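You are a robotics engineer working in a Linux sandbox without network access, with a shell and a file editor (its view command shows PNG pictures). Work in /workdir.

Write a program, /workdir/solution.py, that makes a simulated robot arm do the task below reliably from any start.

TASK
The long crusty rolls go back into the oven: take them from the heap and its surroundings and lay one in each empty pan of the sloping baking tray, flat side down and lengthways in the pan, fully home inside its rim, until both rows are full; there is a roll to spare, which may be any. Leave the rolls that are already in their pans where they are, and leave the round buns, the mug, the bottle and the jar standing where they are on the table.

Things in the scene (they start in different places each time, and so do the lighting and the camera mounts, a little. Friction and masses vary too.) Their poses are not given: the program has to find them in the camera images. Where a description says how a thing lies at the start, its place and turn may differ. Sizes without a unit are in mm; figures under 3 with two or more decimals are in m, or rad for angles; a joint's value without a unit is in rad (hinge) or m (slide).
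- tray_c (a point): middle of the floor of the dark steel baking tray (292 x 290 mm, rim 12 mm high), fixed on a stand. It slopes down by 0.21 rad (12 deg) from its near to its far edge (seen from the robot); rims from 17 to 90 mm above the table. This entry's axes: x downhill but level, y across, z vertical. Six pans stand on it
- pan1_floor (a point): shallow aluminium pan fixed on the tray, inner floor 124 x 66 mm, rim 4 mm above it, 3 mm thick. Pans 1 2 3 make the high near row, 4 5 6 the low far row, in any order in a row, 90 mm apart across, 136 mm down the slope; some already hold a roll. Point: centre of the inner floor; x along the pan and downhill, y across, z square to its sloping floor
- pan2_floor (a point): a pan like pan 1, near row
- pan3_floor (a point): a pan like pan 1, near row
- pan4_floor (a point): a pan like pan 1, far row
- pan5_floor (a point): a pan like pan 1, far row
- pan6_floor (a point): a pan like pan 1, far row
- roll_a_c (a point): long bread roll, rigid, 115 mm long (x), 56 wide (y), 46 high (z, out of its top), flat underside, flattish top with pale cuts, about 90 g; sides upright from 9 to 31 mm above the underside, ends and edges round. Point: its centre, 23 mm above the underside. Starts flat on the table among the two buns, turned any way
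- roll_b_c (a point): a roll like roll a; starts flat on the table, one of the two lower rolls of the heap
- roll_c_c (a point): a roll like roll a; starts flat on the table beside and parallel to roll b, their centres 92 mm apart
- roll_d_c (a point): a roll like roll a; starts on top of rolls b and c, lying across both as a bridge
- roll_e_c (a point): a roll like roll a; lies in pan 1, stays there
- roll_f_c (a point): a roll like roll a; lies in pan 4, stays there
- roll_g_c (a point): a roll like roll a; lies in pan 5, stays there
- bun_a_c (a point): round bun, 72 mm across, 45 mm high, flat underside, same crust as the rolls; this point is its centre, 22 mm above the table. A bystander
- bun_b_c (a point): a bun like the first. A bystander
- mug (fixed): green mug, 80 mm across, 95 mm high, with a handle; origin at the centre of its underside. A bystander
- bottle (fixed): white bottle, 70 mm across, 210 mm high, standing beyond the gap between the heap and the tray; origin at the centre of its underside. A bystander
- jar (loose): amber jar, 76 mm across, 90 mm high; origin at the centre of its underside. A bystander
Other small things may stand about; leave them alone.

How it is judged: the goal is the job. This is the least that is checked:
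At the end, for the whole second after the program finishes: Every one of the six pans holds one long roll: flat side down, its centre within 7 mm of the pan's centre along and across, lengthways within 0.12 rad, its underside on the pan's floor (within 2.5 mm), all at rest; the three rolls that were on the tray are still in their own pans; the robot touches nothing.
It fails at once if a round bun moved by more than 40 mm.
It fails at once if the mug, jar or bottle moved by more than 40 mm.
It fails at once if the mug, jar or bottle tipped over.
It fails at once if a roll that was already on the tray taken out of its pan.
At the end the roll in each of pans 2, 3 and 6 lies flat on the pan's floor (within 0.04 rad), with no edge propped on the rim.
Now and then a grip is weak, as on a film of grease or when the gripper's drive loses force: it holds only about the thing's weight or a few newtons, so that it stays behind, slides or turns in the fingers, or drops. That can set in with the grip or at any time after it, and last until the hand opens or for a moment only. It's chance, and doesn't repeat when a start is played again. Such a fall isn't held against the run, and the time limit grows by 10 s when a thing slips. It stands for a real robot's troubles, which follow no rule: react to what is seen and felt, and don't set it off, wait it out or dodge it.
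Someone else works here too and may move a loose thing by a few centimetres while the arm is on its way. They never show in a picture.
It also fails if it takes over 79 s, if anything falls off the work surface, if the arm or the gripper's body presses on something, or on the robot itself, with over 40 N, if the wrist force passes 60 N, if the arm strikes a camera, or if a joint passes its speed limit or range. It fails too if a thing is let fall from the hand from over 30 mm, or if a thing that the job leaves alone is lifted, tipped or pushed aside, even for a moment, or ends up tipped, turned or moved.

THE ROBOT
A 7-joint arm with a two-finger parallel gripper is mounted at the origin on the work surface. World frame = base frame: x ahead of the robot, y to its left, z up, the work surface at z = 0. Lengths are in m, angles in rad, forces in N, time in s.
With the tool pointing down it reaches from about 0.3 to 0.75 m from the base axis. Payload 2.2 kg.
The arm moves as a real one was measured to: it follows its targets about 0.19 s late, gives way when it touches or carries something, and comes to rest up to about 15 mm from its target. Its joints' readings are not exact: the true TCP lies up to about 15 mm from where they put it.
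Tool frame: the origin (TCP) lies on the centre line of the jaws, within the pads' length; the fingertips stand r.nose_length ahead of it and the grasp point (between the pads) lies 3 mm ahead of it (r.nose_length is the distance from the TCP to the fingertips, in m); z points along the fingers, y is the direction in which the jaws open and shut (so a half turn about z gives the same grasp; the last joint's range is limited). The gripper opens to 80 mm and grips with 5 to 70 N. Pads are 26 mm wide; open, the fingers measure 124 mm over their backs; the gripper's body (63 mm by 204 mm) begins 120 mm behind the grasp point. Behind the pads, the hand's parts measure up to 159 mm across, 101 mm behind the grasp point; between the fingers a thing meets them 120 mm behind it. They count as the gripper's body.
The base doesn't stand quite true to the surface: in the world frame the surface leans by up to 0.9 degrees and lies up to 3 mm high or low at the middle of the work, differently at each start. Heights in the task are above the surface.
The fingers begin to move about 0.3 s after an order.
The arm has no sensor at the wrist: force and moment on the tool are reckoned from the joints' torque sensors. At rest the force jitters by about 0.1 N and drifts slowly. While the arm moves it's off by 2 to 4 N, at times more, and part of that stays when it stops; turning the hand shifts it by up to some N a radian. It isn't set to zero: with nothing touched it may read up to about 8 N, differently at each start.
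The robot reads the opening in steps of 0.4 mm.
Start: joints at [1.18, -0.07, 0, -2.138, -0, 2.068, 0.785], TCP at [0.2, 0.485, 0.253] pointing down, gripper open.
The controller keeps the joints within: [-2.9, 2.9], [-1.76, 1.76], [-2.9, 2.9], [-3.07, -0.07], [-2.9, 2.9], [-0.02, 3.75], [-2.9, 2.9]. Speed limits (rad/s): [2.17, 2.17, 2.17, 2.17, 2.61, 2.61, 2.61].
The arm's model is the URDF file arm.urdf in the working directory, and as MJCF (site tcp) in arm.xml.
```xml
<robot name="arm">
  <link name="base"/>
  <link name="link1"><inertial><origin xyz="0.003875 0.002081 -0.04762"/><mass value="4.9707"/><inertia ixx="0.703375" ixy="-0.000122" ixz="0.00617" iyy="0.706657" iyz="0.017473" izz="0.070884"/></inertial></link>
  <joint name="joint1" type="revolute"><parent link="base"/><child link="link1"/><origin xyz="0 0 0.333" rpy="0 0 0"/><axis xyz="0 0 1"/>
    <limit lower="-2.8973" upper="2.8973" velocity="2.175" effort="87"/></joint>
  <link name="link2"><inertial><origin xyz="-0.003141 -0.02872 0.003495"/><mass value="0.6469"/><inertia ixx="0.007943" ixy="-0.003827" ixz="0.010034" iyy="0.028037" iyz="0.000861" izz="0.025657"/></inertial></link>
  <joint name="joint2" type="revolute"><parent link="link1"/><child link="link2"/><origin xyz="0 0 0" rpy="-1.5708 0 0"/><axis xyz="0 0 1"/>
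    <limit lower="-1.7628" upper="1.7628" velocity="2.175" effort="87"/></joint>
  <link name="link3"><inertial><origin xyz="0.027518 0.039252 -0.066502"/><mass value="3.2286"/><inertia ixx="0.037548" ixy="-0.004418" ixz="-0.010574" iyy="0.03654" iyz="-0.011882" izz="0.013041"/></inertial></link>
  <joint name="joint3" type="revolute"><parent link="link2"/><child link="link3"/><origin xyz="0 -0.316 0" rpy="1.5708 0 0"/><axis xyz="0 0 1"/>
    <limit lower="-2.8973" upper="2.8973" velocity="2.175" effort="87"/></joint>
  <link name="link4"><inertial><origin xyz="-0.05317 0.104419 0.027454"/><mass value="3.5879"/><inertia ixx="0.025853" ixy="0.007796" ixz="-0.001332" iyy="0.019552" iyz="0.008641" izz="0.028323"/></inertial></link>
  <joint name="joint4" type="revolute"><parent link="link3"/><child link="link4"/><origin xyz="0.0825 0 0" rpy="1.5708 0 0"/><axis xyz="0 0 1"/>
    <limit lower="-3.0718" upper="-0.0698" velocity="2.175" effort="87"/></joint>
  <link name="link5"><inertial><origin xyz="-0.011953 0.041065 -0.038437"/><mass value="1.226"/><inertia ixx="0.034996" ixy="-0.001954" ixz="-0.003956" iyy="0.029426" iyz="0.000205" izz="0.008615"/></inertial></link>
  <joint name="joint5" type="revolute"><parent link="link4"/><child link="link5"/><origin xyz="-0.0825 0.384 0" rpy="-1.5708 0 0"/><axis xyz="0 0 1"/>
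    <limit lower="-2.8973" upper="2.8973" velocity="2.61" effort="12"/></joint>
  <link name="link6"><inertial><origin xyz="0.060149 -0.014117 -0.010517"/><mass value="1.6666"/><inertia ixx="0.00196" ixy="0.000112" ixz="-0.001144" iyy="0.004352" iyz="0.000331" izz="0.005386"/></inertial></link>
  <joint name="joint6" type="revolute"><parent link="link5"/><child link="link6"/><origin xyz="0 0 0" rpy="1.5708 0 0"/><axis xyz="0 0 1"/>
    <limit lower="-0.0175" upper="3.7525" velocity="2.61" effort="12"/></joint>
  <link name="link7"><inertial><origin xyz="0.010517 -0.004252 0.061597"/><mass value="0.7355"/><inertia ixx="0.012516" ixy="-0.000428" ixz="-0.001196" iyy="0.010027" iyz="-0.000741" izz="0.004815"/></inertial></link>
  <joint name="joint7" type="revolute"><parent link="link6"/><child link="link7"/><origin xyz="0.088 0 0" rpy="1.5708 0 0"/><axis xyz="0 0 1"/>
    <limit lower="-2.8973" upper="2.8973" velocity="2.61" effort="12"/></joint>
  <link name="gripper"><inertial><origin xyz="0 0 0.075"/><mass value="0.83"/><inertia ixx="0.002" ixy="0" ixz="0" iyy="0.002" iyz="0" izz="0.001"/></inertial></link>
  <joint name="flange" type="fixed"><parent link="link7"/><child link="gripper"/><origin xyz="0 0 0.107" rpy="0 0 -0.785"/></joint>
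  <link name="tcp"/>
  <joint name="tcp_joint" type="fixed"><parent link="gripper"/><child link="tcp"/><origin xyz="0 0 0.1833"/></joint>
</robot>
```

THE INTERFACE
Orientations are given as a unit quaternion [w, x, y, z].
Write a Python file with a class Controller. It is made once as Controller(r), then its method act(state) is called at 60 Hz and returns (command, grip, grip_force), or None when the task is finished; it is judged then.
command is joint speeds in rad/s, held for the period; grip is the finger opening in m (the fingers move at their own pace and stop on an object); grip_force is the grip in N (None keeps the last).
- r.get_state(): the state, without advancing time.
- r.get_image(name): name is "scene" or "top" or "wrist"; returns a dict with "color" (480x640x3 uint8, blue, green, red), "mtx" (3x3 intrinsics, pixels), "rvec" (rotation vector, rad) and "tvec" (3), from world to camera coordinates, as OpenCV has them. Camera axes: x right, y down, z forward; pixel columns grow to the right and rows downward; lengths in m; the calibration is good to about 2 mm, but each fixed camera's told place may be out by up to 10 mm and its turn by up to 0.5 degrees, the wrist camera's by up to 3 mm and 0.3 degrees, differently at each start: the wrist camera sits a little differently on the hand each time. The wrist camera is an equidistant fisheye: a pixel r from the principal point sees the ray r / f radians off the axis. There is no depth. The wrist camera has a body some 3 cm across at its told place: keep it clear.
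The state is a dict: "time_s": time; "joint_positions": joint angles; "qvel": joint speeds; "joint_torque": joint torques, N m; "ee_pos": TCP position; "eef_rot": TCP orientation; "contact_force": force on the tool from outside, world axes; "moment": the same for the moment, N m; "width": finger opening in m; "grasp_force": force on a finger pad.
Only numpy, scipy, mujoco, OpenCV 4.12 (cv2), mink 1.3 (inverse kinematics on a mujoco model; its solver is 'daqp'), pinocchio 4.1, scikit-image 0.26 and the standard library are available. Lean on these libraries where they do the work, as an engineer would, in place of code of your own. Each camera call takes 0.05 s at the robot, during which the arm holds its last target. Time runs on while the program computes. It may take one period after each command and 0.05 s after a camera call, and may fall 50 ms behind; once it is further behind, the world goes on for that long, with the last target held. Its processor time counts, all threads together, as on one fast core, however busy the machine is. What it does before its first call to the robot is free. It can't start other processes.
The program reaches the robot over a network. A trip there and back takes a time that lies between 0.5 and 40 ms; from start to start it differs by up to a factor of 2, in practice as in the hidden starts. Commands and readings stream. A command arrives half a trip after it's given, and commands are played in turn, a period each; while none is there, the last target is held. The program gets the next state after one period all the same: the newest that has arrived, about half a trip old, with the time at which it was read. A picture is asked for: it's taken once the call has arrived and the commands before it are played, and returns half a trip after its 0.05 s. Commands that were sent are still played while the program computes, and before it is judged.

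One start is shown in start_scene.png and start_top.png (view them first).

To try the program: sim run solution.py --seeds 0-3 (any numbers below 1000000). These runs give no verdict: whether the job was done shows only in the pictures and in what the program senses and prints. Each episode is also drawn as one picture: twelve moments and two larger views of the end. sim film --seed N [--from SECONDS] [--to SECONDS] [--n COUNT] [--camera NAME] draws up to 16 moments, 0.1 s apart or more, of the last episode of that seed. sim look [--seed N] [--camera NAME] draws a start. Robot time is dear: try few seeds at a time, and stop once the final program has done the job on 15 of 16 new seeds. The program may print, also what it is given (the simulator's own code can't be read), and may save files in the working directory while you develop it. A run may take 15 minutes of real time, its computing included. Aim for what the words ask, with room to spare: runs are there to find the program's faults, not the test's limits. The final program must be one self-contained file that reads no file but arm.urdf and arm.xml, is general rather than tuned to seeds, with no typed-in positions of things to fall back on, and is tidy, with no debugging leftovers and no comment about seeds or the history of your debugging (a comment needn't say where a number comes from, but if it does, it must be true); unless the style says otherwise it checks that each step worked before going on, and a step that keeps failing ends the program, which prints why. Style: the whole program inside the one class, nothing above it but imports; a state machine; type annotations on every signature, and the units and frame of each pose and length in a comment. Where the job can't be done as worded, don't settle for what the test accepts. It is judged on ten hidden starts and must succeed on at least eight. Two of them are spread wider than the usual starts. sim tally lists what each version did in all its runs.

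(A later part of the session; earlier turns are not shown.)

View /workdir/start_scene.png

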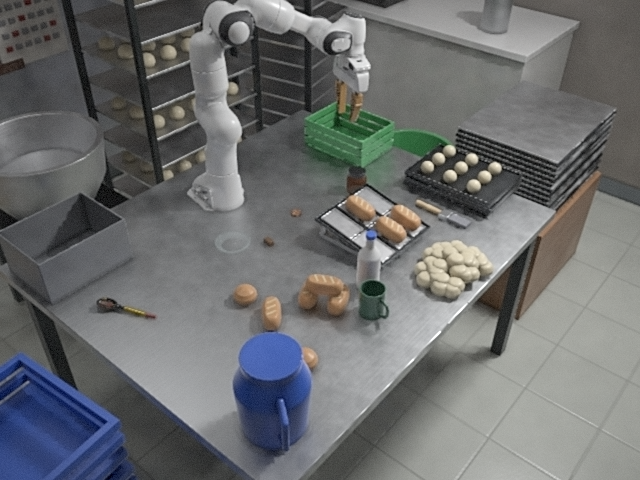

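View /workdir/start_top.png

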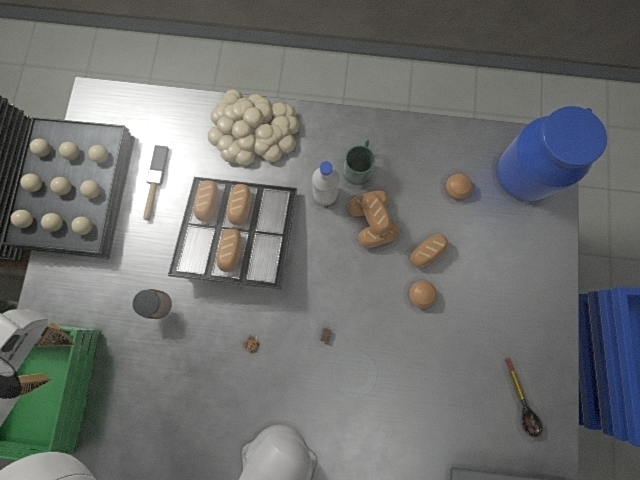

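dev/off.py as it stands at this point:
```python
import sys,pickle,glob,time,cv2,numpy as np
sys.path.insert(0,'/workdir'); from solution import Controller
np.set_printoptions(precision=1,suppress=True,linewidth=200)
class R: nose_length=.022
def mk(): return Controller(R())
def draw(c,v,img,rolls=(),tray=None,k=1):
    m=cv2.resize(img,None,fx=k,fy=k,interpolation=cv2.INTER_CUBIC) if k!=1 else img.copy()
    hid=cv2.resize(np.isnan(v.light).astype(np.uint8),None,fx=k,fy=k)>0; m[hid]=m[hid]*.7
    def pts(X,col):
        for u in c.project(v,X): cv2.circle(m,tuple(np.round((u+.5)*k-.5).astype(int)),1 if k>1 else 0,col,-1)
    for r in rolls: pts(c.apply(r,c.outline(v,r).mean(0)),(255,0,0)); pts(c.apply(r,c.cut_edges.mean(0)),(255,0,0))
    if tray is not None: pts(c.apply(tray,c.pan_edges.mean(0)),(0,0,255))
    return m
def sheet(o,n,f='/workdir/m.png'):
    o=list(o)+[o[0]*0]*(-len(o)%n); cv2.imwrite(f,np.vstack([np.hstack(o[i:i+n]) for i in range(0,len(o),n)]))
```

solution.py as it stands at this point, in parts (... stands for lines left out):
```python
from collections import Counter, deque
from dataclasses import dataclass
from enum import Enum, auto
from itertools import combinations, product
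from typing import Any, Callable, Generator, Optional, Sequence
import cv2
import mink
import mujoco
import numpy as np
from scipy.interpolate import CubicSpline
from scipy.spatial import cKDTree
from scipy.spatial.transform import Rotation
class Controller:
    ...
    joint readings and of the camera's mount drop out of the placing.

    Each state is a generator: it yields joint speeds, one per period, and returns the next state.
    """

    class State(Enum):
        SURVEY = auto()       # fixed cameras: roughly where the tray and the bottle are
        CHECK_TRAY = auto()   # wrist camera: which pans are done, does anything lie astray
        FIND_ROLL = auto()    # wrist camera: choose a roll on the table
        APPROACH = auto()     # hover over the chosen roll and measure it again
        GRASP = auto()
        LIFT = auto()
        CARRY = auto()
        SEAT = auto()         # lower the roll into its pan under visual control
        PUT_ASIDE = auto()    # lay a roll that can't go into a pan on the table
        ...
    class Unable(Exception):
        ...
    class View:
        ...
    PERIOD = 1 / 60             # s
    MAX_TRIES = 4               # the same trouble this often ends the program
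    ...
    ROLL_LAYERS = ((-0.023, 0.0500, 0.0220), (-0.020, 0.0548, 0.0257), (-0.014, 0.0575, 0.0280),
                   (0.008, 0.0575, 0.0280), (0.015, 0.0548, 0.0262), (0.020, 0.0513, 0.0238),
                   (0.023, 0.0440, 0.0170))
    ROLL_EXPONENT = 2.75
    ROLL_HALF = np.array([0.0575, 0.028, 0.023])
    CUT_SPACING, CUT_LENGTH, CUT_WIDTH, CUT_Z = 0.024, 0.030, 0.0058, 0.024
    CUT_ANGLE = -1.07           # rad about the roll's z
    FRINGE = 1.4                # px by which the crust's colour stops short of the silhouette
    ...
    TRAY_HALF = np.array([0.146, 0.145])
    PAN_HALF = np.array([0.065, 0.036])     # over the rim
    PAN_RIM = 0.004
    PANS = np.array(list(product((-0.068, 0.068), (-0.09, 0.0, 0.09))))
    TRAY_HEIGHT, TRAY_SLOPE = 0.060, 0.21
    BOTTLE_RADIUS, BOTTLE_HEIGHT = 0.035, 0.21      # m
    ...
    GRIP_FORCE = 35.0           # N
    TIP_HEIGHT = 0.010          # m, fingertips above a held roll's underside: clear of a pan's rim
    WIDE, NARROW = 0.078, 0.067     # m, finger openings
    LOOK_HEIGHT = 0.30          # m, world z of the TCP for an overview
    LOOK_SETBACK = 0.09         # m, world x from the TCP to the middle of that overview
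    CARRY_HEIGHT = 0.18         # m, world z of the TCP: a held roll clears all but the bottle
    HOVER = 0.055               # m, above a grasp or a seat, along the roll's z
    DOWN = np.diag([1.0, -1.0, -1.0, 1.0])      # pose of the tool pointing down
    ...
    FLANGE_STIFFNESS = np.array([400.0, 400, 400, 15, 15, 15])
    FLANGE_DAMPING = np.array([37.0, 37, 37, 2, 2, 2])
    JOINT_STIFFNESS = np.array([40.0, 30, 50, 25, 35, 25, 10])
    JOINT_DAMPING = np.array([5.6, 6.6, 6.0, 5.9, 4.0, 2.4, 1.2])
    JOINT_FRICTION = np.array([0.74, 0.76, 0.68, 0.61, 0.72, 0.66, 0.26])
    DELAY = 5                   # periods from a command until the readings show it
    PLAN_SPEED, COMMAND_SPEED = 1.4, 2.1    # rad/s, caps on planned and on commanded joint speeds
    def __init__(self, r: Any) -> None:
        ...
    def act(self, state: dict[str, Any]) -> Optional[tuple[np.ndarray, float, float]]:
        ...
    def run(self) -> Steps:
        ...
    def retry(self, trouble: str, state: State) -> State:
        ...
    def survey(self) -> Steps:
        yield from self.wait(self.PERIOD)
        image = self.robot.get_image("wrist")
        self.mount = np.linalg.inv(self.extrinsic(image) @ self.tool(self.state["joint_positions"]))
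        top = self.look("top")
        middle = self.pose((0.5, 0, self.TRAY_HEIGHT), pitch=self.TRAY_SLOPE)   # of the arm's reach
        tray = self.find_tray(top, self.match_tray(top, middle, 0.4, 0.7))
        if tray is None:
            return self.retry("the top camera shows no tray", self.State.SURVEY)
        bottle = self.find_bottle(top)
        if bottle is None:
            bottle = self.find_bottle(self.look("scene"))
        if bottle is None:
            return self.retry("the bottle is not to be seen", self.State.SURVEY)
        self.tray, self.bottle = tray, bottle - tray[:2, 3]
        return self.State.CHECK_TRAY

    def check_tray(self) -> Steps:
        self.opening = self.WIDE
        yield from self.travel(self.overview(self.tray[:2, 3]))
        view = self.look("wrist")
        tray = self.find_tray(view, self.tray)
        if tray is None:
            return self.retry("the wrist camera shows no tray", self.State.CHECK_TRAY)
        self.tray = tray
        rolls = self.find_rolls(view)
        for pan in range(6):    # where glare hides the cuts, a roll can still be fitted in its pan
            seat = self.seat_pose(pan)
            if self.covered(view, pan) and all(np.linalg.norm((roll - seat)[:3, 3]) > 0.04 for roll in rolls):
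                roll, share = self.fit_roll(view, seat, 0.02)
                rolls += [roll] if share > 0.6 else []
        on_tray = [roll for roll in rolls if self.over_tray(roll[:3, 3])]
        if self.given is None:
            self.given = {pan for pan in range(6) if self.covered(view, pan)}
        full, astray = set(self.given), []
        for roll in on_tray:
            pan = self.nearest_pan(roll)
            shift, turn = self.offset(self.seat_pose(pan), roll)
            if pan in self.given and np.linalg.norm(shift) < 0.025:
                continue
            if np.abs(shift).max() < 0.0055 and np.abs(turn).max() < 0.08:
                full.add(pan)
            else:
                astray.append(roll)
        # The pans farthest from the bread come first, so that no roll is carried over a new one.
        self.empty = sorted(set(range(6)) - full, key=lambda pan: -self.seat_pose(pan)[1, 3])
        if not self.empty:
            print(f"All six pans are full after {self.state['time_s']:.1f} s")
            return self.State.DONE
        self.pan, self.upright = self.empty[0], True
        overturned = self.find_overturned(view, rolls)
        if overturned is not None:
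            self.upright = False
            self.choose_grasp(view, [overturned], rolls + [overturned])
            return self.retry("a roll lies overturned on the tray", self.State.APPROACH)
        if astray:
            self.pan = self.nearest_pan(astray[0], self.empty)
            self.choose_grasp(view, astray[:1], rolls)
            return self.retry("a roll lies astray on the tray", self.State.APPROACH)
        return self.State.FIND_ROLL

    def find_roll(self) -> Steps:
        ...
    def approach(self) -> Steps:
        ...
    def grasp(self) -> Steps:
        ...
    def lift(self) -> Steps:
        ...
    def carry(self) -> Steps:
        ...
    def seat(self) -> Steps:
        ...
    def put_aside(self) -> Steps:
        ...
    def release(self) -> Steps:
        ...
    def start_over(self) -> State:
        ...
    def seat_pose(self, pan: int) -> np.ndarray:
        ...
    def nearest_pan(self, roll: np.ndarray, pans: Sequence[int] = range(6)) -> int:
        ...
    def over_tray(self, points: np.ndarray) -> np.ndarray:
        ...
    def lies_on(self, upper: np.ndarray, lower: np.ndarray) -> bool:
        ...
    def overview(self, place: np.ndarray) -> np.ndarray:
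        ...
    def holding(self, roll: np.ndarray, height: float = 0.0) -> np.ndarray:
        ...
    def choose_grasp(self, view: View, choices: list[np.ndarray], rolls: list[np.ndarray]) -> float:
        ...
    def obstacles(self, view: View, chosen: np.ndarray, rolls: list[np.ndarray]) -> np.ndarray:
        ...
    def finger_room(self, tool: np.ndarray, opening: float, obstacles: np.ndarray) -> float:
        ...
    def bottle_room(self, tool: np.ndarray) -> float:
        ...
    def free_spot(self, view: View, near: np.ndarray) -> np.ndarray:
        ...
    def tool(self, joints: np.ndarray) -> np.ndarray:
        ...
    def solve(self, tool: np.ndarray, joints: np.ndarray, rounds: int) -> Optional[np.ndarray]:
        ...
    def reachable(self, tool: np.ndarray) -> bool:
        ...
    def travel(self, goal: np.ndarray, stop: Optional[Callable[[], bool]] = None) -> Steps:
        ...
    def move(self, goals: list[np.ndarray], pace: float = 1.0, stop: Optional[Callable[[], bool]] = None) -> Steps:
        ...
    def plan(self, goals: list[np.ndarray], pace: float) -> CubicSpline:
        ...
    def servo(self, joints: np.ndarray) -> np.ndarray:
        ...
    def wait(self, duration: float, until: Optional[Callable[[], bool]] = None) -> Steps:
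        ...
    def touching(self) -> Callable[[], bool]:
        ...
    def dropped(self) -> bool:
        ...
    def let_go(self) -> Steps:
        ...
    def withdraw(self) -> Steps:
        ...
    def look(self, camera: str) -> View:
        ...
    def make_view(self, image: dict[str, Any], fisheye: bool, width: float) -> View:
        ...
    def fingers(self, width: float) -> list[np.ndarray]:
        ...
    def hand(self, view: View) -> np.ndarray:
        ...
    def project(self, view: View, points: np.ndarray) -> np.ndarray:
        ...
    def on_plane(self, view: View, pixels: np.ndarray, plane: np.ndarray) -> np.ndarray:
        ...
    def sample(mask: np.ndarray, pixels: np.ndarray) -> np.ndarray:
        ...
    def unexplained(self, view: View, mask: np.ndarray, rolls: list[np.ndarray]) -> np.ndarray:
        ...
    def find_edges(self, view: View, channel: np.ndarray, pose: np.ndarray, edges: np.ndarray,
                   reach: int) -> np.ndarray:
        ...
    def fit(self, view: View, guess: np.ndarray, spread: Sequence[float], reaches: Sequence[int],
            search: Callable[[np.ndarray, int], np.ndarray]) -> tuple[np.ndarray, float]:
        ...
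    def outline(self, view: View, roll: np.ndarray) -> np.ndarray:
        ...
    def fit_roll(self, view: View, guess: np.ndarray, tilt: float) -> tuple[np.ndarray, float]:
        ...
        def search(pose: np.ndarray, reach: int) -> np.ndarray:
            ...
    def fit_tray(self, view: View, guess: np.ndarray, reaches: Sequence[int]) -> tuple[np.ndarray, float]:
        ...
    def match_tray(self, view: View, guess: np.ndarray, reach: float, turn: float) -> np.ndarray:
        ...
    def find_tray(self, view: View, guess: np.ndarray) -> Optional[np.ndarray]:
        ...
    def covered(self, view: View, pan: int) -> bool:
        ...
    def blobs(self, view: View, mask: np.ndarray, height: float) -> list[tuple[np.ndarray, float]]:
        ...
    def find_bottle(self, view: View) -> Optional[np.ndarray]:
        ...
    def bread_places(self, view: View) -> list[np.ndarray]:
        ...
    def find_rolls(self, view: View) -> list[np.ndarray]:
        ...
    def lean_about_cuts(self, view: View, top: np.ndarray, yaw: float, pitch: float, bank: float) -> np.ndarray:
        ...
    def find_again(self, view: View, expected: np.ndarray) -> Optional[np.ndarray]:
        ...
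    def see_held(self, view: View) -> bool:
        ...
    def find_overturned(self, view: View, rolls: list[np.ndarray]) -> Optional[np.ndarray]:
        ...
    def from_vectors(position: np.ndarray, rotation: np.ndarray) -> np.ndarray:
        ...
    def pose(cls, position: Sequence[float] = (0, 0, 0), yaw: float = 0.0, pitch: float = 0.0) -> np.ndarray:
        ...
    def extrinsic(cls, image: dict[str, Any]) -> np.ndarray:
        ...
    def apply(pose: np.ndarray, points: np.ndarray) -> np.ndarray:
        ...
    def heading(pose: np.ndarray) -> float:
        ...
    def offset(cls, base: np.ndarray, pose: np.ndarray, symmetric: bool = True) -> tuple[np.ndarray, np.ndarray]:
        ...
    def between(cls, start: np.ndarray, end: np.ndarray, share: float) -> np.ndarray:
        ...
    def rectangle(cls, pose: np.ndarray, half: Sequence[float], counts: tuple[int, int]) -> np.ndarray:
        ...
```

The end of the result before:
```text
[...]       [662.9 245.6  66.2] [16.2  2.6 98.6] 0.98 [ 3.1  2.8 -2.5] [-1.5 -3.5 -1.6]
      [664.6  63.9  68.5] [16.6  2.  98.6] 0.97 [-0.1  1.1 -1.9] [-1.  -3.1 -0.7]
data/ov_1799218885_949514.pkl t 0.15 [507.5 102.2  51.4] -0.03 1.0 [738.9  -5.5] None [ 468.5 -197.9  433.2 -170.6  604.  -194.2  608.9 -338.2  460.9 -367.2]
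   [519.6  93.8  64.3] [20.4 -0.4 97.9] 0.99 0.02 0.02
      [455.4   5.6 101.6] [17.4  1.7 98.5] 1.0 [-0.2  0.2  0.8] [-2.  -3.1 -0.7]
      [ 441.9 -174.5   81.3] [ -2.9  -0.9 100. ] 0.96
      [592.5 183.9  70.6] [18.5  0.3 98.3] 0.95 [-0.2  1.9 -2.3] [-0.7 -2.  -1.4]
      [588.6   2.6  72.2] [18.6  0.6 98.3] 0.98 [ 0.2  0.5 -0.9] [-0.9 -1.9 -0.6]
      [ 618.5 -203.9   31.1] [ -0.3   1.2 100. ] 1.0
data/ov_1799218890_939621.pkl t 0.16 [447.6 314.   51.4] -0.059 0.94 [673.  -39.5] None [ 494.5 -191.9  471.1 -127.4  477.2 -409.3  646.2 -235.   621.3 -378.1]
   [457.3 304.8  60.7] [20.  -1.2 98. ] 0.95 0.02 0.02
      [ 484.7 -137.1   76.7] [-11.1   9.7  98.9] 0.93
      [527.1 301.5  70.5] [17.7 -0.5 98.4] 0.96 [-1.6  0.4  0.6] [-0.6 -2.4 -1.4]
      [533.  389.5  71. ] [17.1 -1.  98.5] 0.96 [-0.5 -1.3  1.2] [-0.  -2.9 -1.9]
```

```bash
cd /workdir; cat > dev/wrap.txt <<'E'


import pickle, sys, time, os, traceback
np.set_printoptions(precision=1, suppress=True, linewidth=200)
Base = Controller
class Controller(Base):
    def __init__(s, r):
        super().__init__(r); s.V=[]; s.L=[]; s.name=''; s.id=f'{time.time():.0f}_{os.getpid()}'
        for st in s.State:
            if hasattr(s, st.name.lower()): setattr(s, st.name.lower(), s.wrap(st.name, getattr(s, st.name.lower())))
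    def wrap(s, n, f):
        def g():
            s.name=n; s.out.append(f"{n}@{s.state['time_s']:.1f}")
            r = yield from f()
            return r
        return g
    out=[]
    def look(s, cam):
        img=s.robot.get_image(cam)
        s.V.append(dict(cam=cam,img=img,st=s.state,fn=s.name.lower(),tray=s.tray.copy(),given=s.given,roll=s.roll.copy(),held=s.held.copy(),mount=s.mount,pan=s.pan,bottle=s.bottle,ref=s.tool(s.reference[-1]),upright=s.upright))
        v=s.make_view(img, cam=='wrist', s.state['width'])
        return v
    def see_held(s, v):
        ok=super().see_held(v)
        if ok and s.name=='SEAT':
            t,sh=s.fit_tray(v,s.tray,(8,6,4,3,2,2)); a,b=s.offset(t@s.pose((*s.PANS[s.pan],.023)),s.hand(v)@s.held); s.out.append(f"{a*1e3}{b*100}")
        return ok
    def choose_grasp(s,*a):
        r=super().choose_grasp(*a); tool=s.holding(s.roll)
        s.out.append(f"(n{len(a[1])} {s.roll[:3,3]*1e3} yaw{s.heading(s.roll):.1f} lean{np.arcsin(s.held[2,0]):.1f} op{s.opening} room{r*1e3:.0f} bot{s.bottle_room(tool)*1e3:.0f},{s.bottle_room(s.holding(s.seat_pose(s.pan)))*1e3:.0f} pan{s.pan})"); return r
    def act(s, st):
        try: o=super().act(st)
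        except Exception: print(traceback.format_exc()); o=None
        if o is not None: s.L.append((st,s.reference[-1],s.target,s.opening,s.name))
        if o is None or (st['time_s']>78 and len(s.L)%120==0):
            pickle.dump(dict(views=s.V,log=s.L,out=s.out),open(f'data/run_{s.id}.pkl','wb'))
        if o is None:
            print('run_'+s.id)
            if VERBOSE: print(' '.join(s.out).replace('CHECK_TRAY','\nCHECK_TRAY'))
            e=[e for e in s.V if e['fn']=='check_tray'][-1]; v=s.make_view(e['img'],True,.08)
            for p in range(6):
                if p not in s.given:
                    r,sh=s.fit_roll(v,s.seat_pose(p),.05); a,b=s.offset(s.seat_pose(p),r); print(' end',p,a*1e3,b*100,round(sh,2),end='')
            print()
        return o
E
cat > dev/go.sh <<'E'
cd /workdir; (cat solution.py dev/wrap.txt; echo "VERBOSE=${V:-1}") > dev/logged.py; sim run dev/logged.py --seeds $1
E
time sh dev/go.sh 1
```

```text
seed 1: ran (46.69 s, 0.38 s of it while the program computed)
  peaks (forces smoothed over 0.04 s; joint_speed as a share of its limit): {'wrist_N': 4.73, 'joint_speed': 0.68}
  printed:
    30.8 s: the roll is no longer where it was seen
    All six pans are full after 45.0 s
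    run_1799219623_8831
    SURVEY@0.0 
    CHECK_TRAY@0.0 FIND_ROLL@2.0 (n2 [550.5 -74.3  76.4] yaw-0.2 lean-0.0 op0.078 room89 bot89,315 pan5) APPROACH@3.8 GRASP@5.2 LIFT@7.0 CARRY@7.5 SEAT@9.8 [-0.5  3.7 56.6][-0.8  1.   0. ] [ 1.  -0.6  9.6][ 0.6  0.2 -0.5] [ 0.2 -0.3 -0.3][ 0.  -0.2  0.1] RELEASE@11.2 
    CHECK_TRAY@12.4 FIND_ROLL@14.1 (n3 [ 560.9 -352.3   31.2] yaw0.4 lean-0.0 op0.078 room73 bot222,378 pan2) APPROACH@15.9 GRASP@17.6 LIFT@19.4 CARRY@19.9 SEAT@22.9 [ 0.6 -0.3 55.9][-0.7  0.6 -0.3] [ 0.9 -0.9  8.9][ 0.1  0.5 -0.3] [ 0.2 -0.9 -0.6][-0.3  0.1  0.1] RELEASE@24.3 
    CHECK_TRAY@25.5 FIND_ROLL@26.8 (n2 [501.6 -69.   31.5] yaw1.3 lean-0.0 op0.067 room11 bot114,310 pan1) APPROACH@28.5 FIND_ROLL@30.8 (n2 [584.2 -97.5  23.9] yaw1.3 lean-0.0 op0.067 room12 bot37,310 pan1) APPROACH@33.2 GRASP@35.6 LIFT@37.2 CARRY@37.7 SEAT@41.2 [ 1.8  1.3 56.2][-0.5 -0.6 -0.2] [ 0.7 -0.8  9. ][ 0.3  0.6 -0.3] [ 0.1 -0.5 -1.2][ 0.  -0.1  0.1] RELEASE@42.6 
    CHECK_TRAY@43.8
     end 1 [-0.1 -0.6  0. ] [ 1.   0.6 -0.1] 0.99 end 2 [ 0.6 -0.9 -2. ] [ 0.4 -0.8 -0.1] 1.0 end 5 [ 1.  -0.7 -1.2] [-0.1 -0.6 -0.2] 1.0
seed 1 drawn, picture: /workdir/pics/film_8_1.png
1 run

real	0m47.975s
user	0m0.032s
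sys	0m0.000s
```

View /workdir/pics/film_8_1.png

```bash
cd /workdir; cat > dev/show.py <<'E'
from off import *
f=sys.argv[1]; D=pickle.load(open(glob.glob(f'data/run_*{f}*.pkl')[0],'rb')); t0,t1=map(float,sys.argv[2:4]) if len(sys.argv)>2 else (0,99)
o=[];c=mk()
for e in D['views']:
    if e['cam']!='wrist' or not t0<=e['st']['time_s']<=t1: continue
    c.mount=e['mount'];c.tray=e['tray'];v=c.make_view(e['img'],True,e['st']['width']);rs=c.find_rolls(v);t=None
    if e['fn']=='check_tray':t=c.find_tray(v,c.tray)
    if e['fn']=='seat':t,sh=c.fit_tray(v,c.tray,(8,6,4,3,2,2))
    m=draw(c,v,e['img']['color'],rs,t);m[v.cuts]=(255,255,0);cv2.putText(m,f"{e['fn']} {e['st']['time_s']:.1f}",(5,470),0,.8,(0,0,255),2);o.append(m)
    a,b=c.offset(e['ref'],c.hand(v),False)
    print(e['fn'],round(e['st']['time_s'],1),'servo',a*1e3,'w',round(e['st']['width']*1e3,1),round(e['st']['grasp_force'],1),*[f"|{r[:3,3]*1e3}{r[:2,2]*100}{c.fit_roll(v,r,.05)[1]:.2f}" for r in rs])
sheet(o[:12],3 if len(o)<10 else 4)
E
python dev/show.py 8831 22 42
```

View /workdir/m.png

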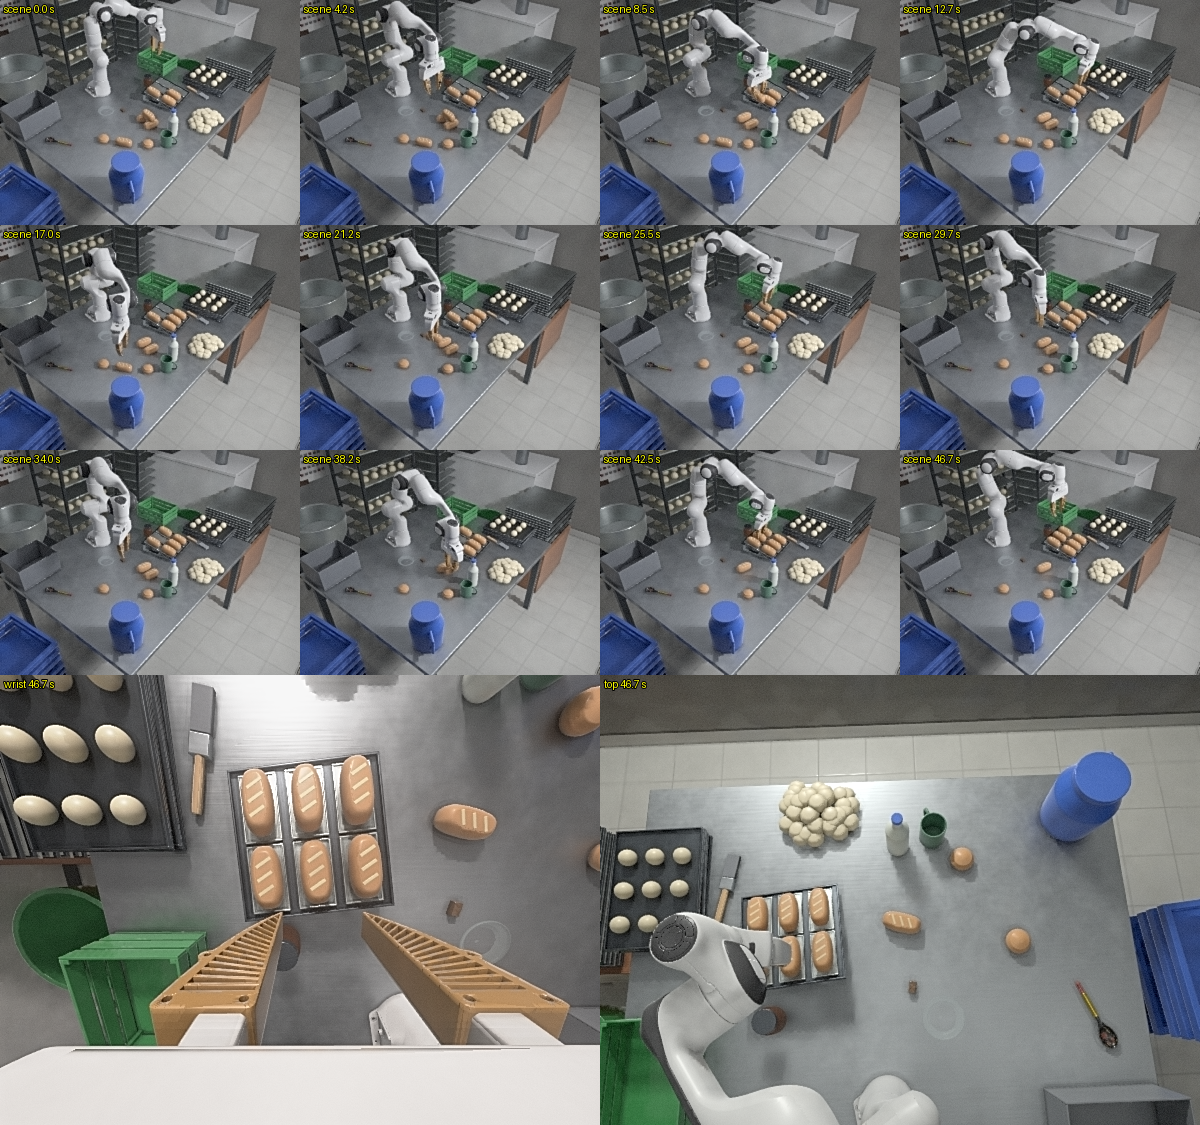

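```text
seat 22.9 servo [-0.5  1.1  1.9] w 54.1 35.0 |[413.9 343.6 150.8][20.2  2.9]0.83 |[422.2 161.7  94. ][20.5  1.5]0.89 |[556.3 178.5  66.8][20.5  1.3]0.87 |[542.9 269.7  69.2][19.8 -2.4]0.77
seat 23.8 servo [-0.1  0.7  1.3] w 54.1 35.0 |[403.8 342.2 104.9][20.2  2. ]0.96
seat 24.3 servo [ 0.   0.6 -1.4] w 53.7 35.0 |[401.  342.   95.8][19.7  2.4]0.90
check_tray 26.8 servo [-0.9  0.4  1.8] w 77.9 0.0 |[403.7 342.9  95.8][18.4  1.8]0.98 |[423.6 163.5  95.2][19.9  1.9]0.91 |[509.3 -57.   28.6][-0.2 -0.6]0.97 |[536.8 358.3  67.9][19.1  2.8]0.98 |[557.9 179.7  67. ][19.6  1.8]0.95
find_roll 28.5 servo [-0.9 -0.9 -0.1] w 77.9 0.0 |[416.  154.6  91.3][20.4  3.3]0.93 |[536.1 259.9  62.4][20.8  1.7]0.97 |[501.6 -69.   31.5][-1.3  3.7]0.98 |[549.2 170.6  63. ][20.7  2.8]0.91 |[588.8 -94.6  29.4][2.3 2.3]0.98
approach 30.8 servo [ 0.2  1.  -0. ] w 67.0 0.0
find_roll 33.2 servo [-0.6 -0.5 -0.1] w 77.9 0.0 |[496.4 -70.8  23.1][-0.5  2.3]0.99 |[584.2 -97.5  23.9][1.1 2.7]0.95
approach 35.6 servo [ 0.2  0.7 -0.4] w 67.0 0.0
grasp 36.5 servo [0.2 0.3 0.4] w 67.0 0.0
lift 37.7 servo [ 0.   0.8 -0.7] w 54.1 34.9
seat 41.2 servo [-0.5  0.7  1. ] w 54.1 34.9 |[424.2 254.7 151. ][19.3  2.9]0.84 |[555.  179.3  68.2][19.4 -1.7]0.79 |[533.9 355.9  68.1][19.5  2.9]0.87
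```

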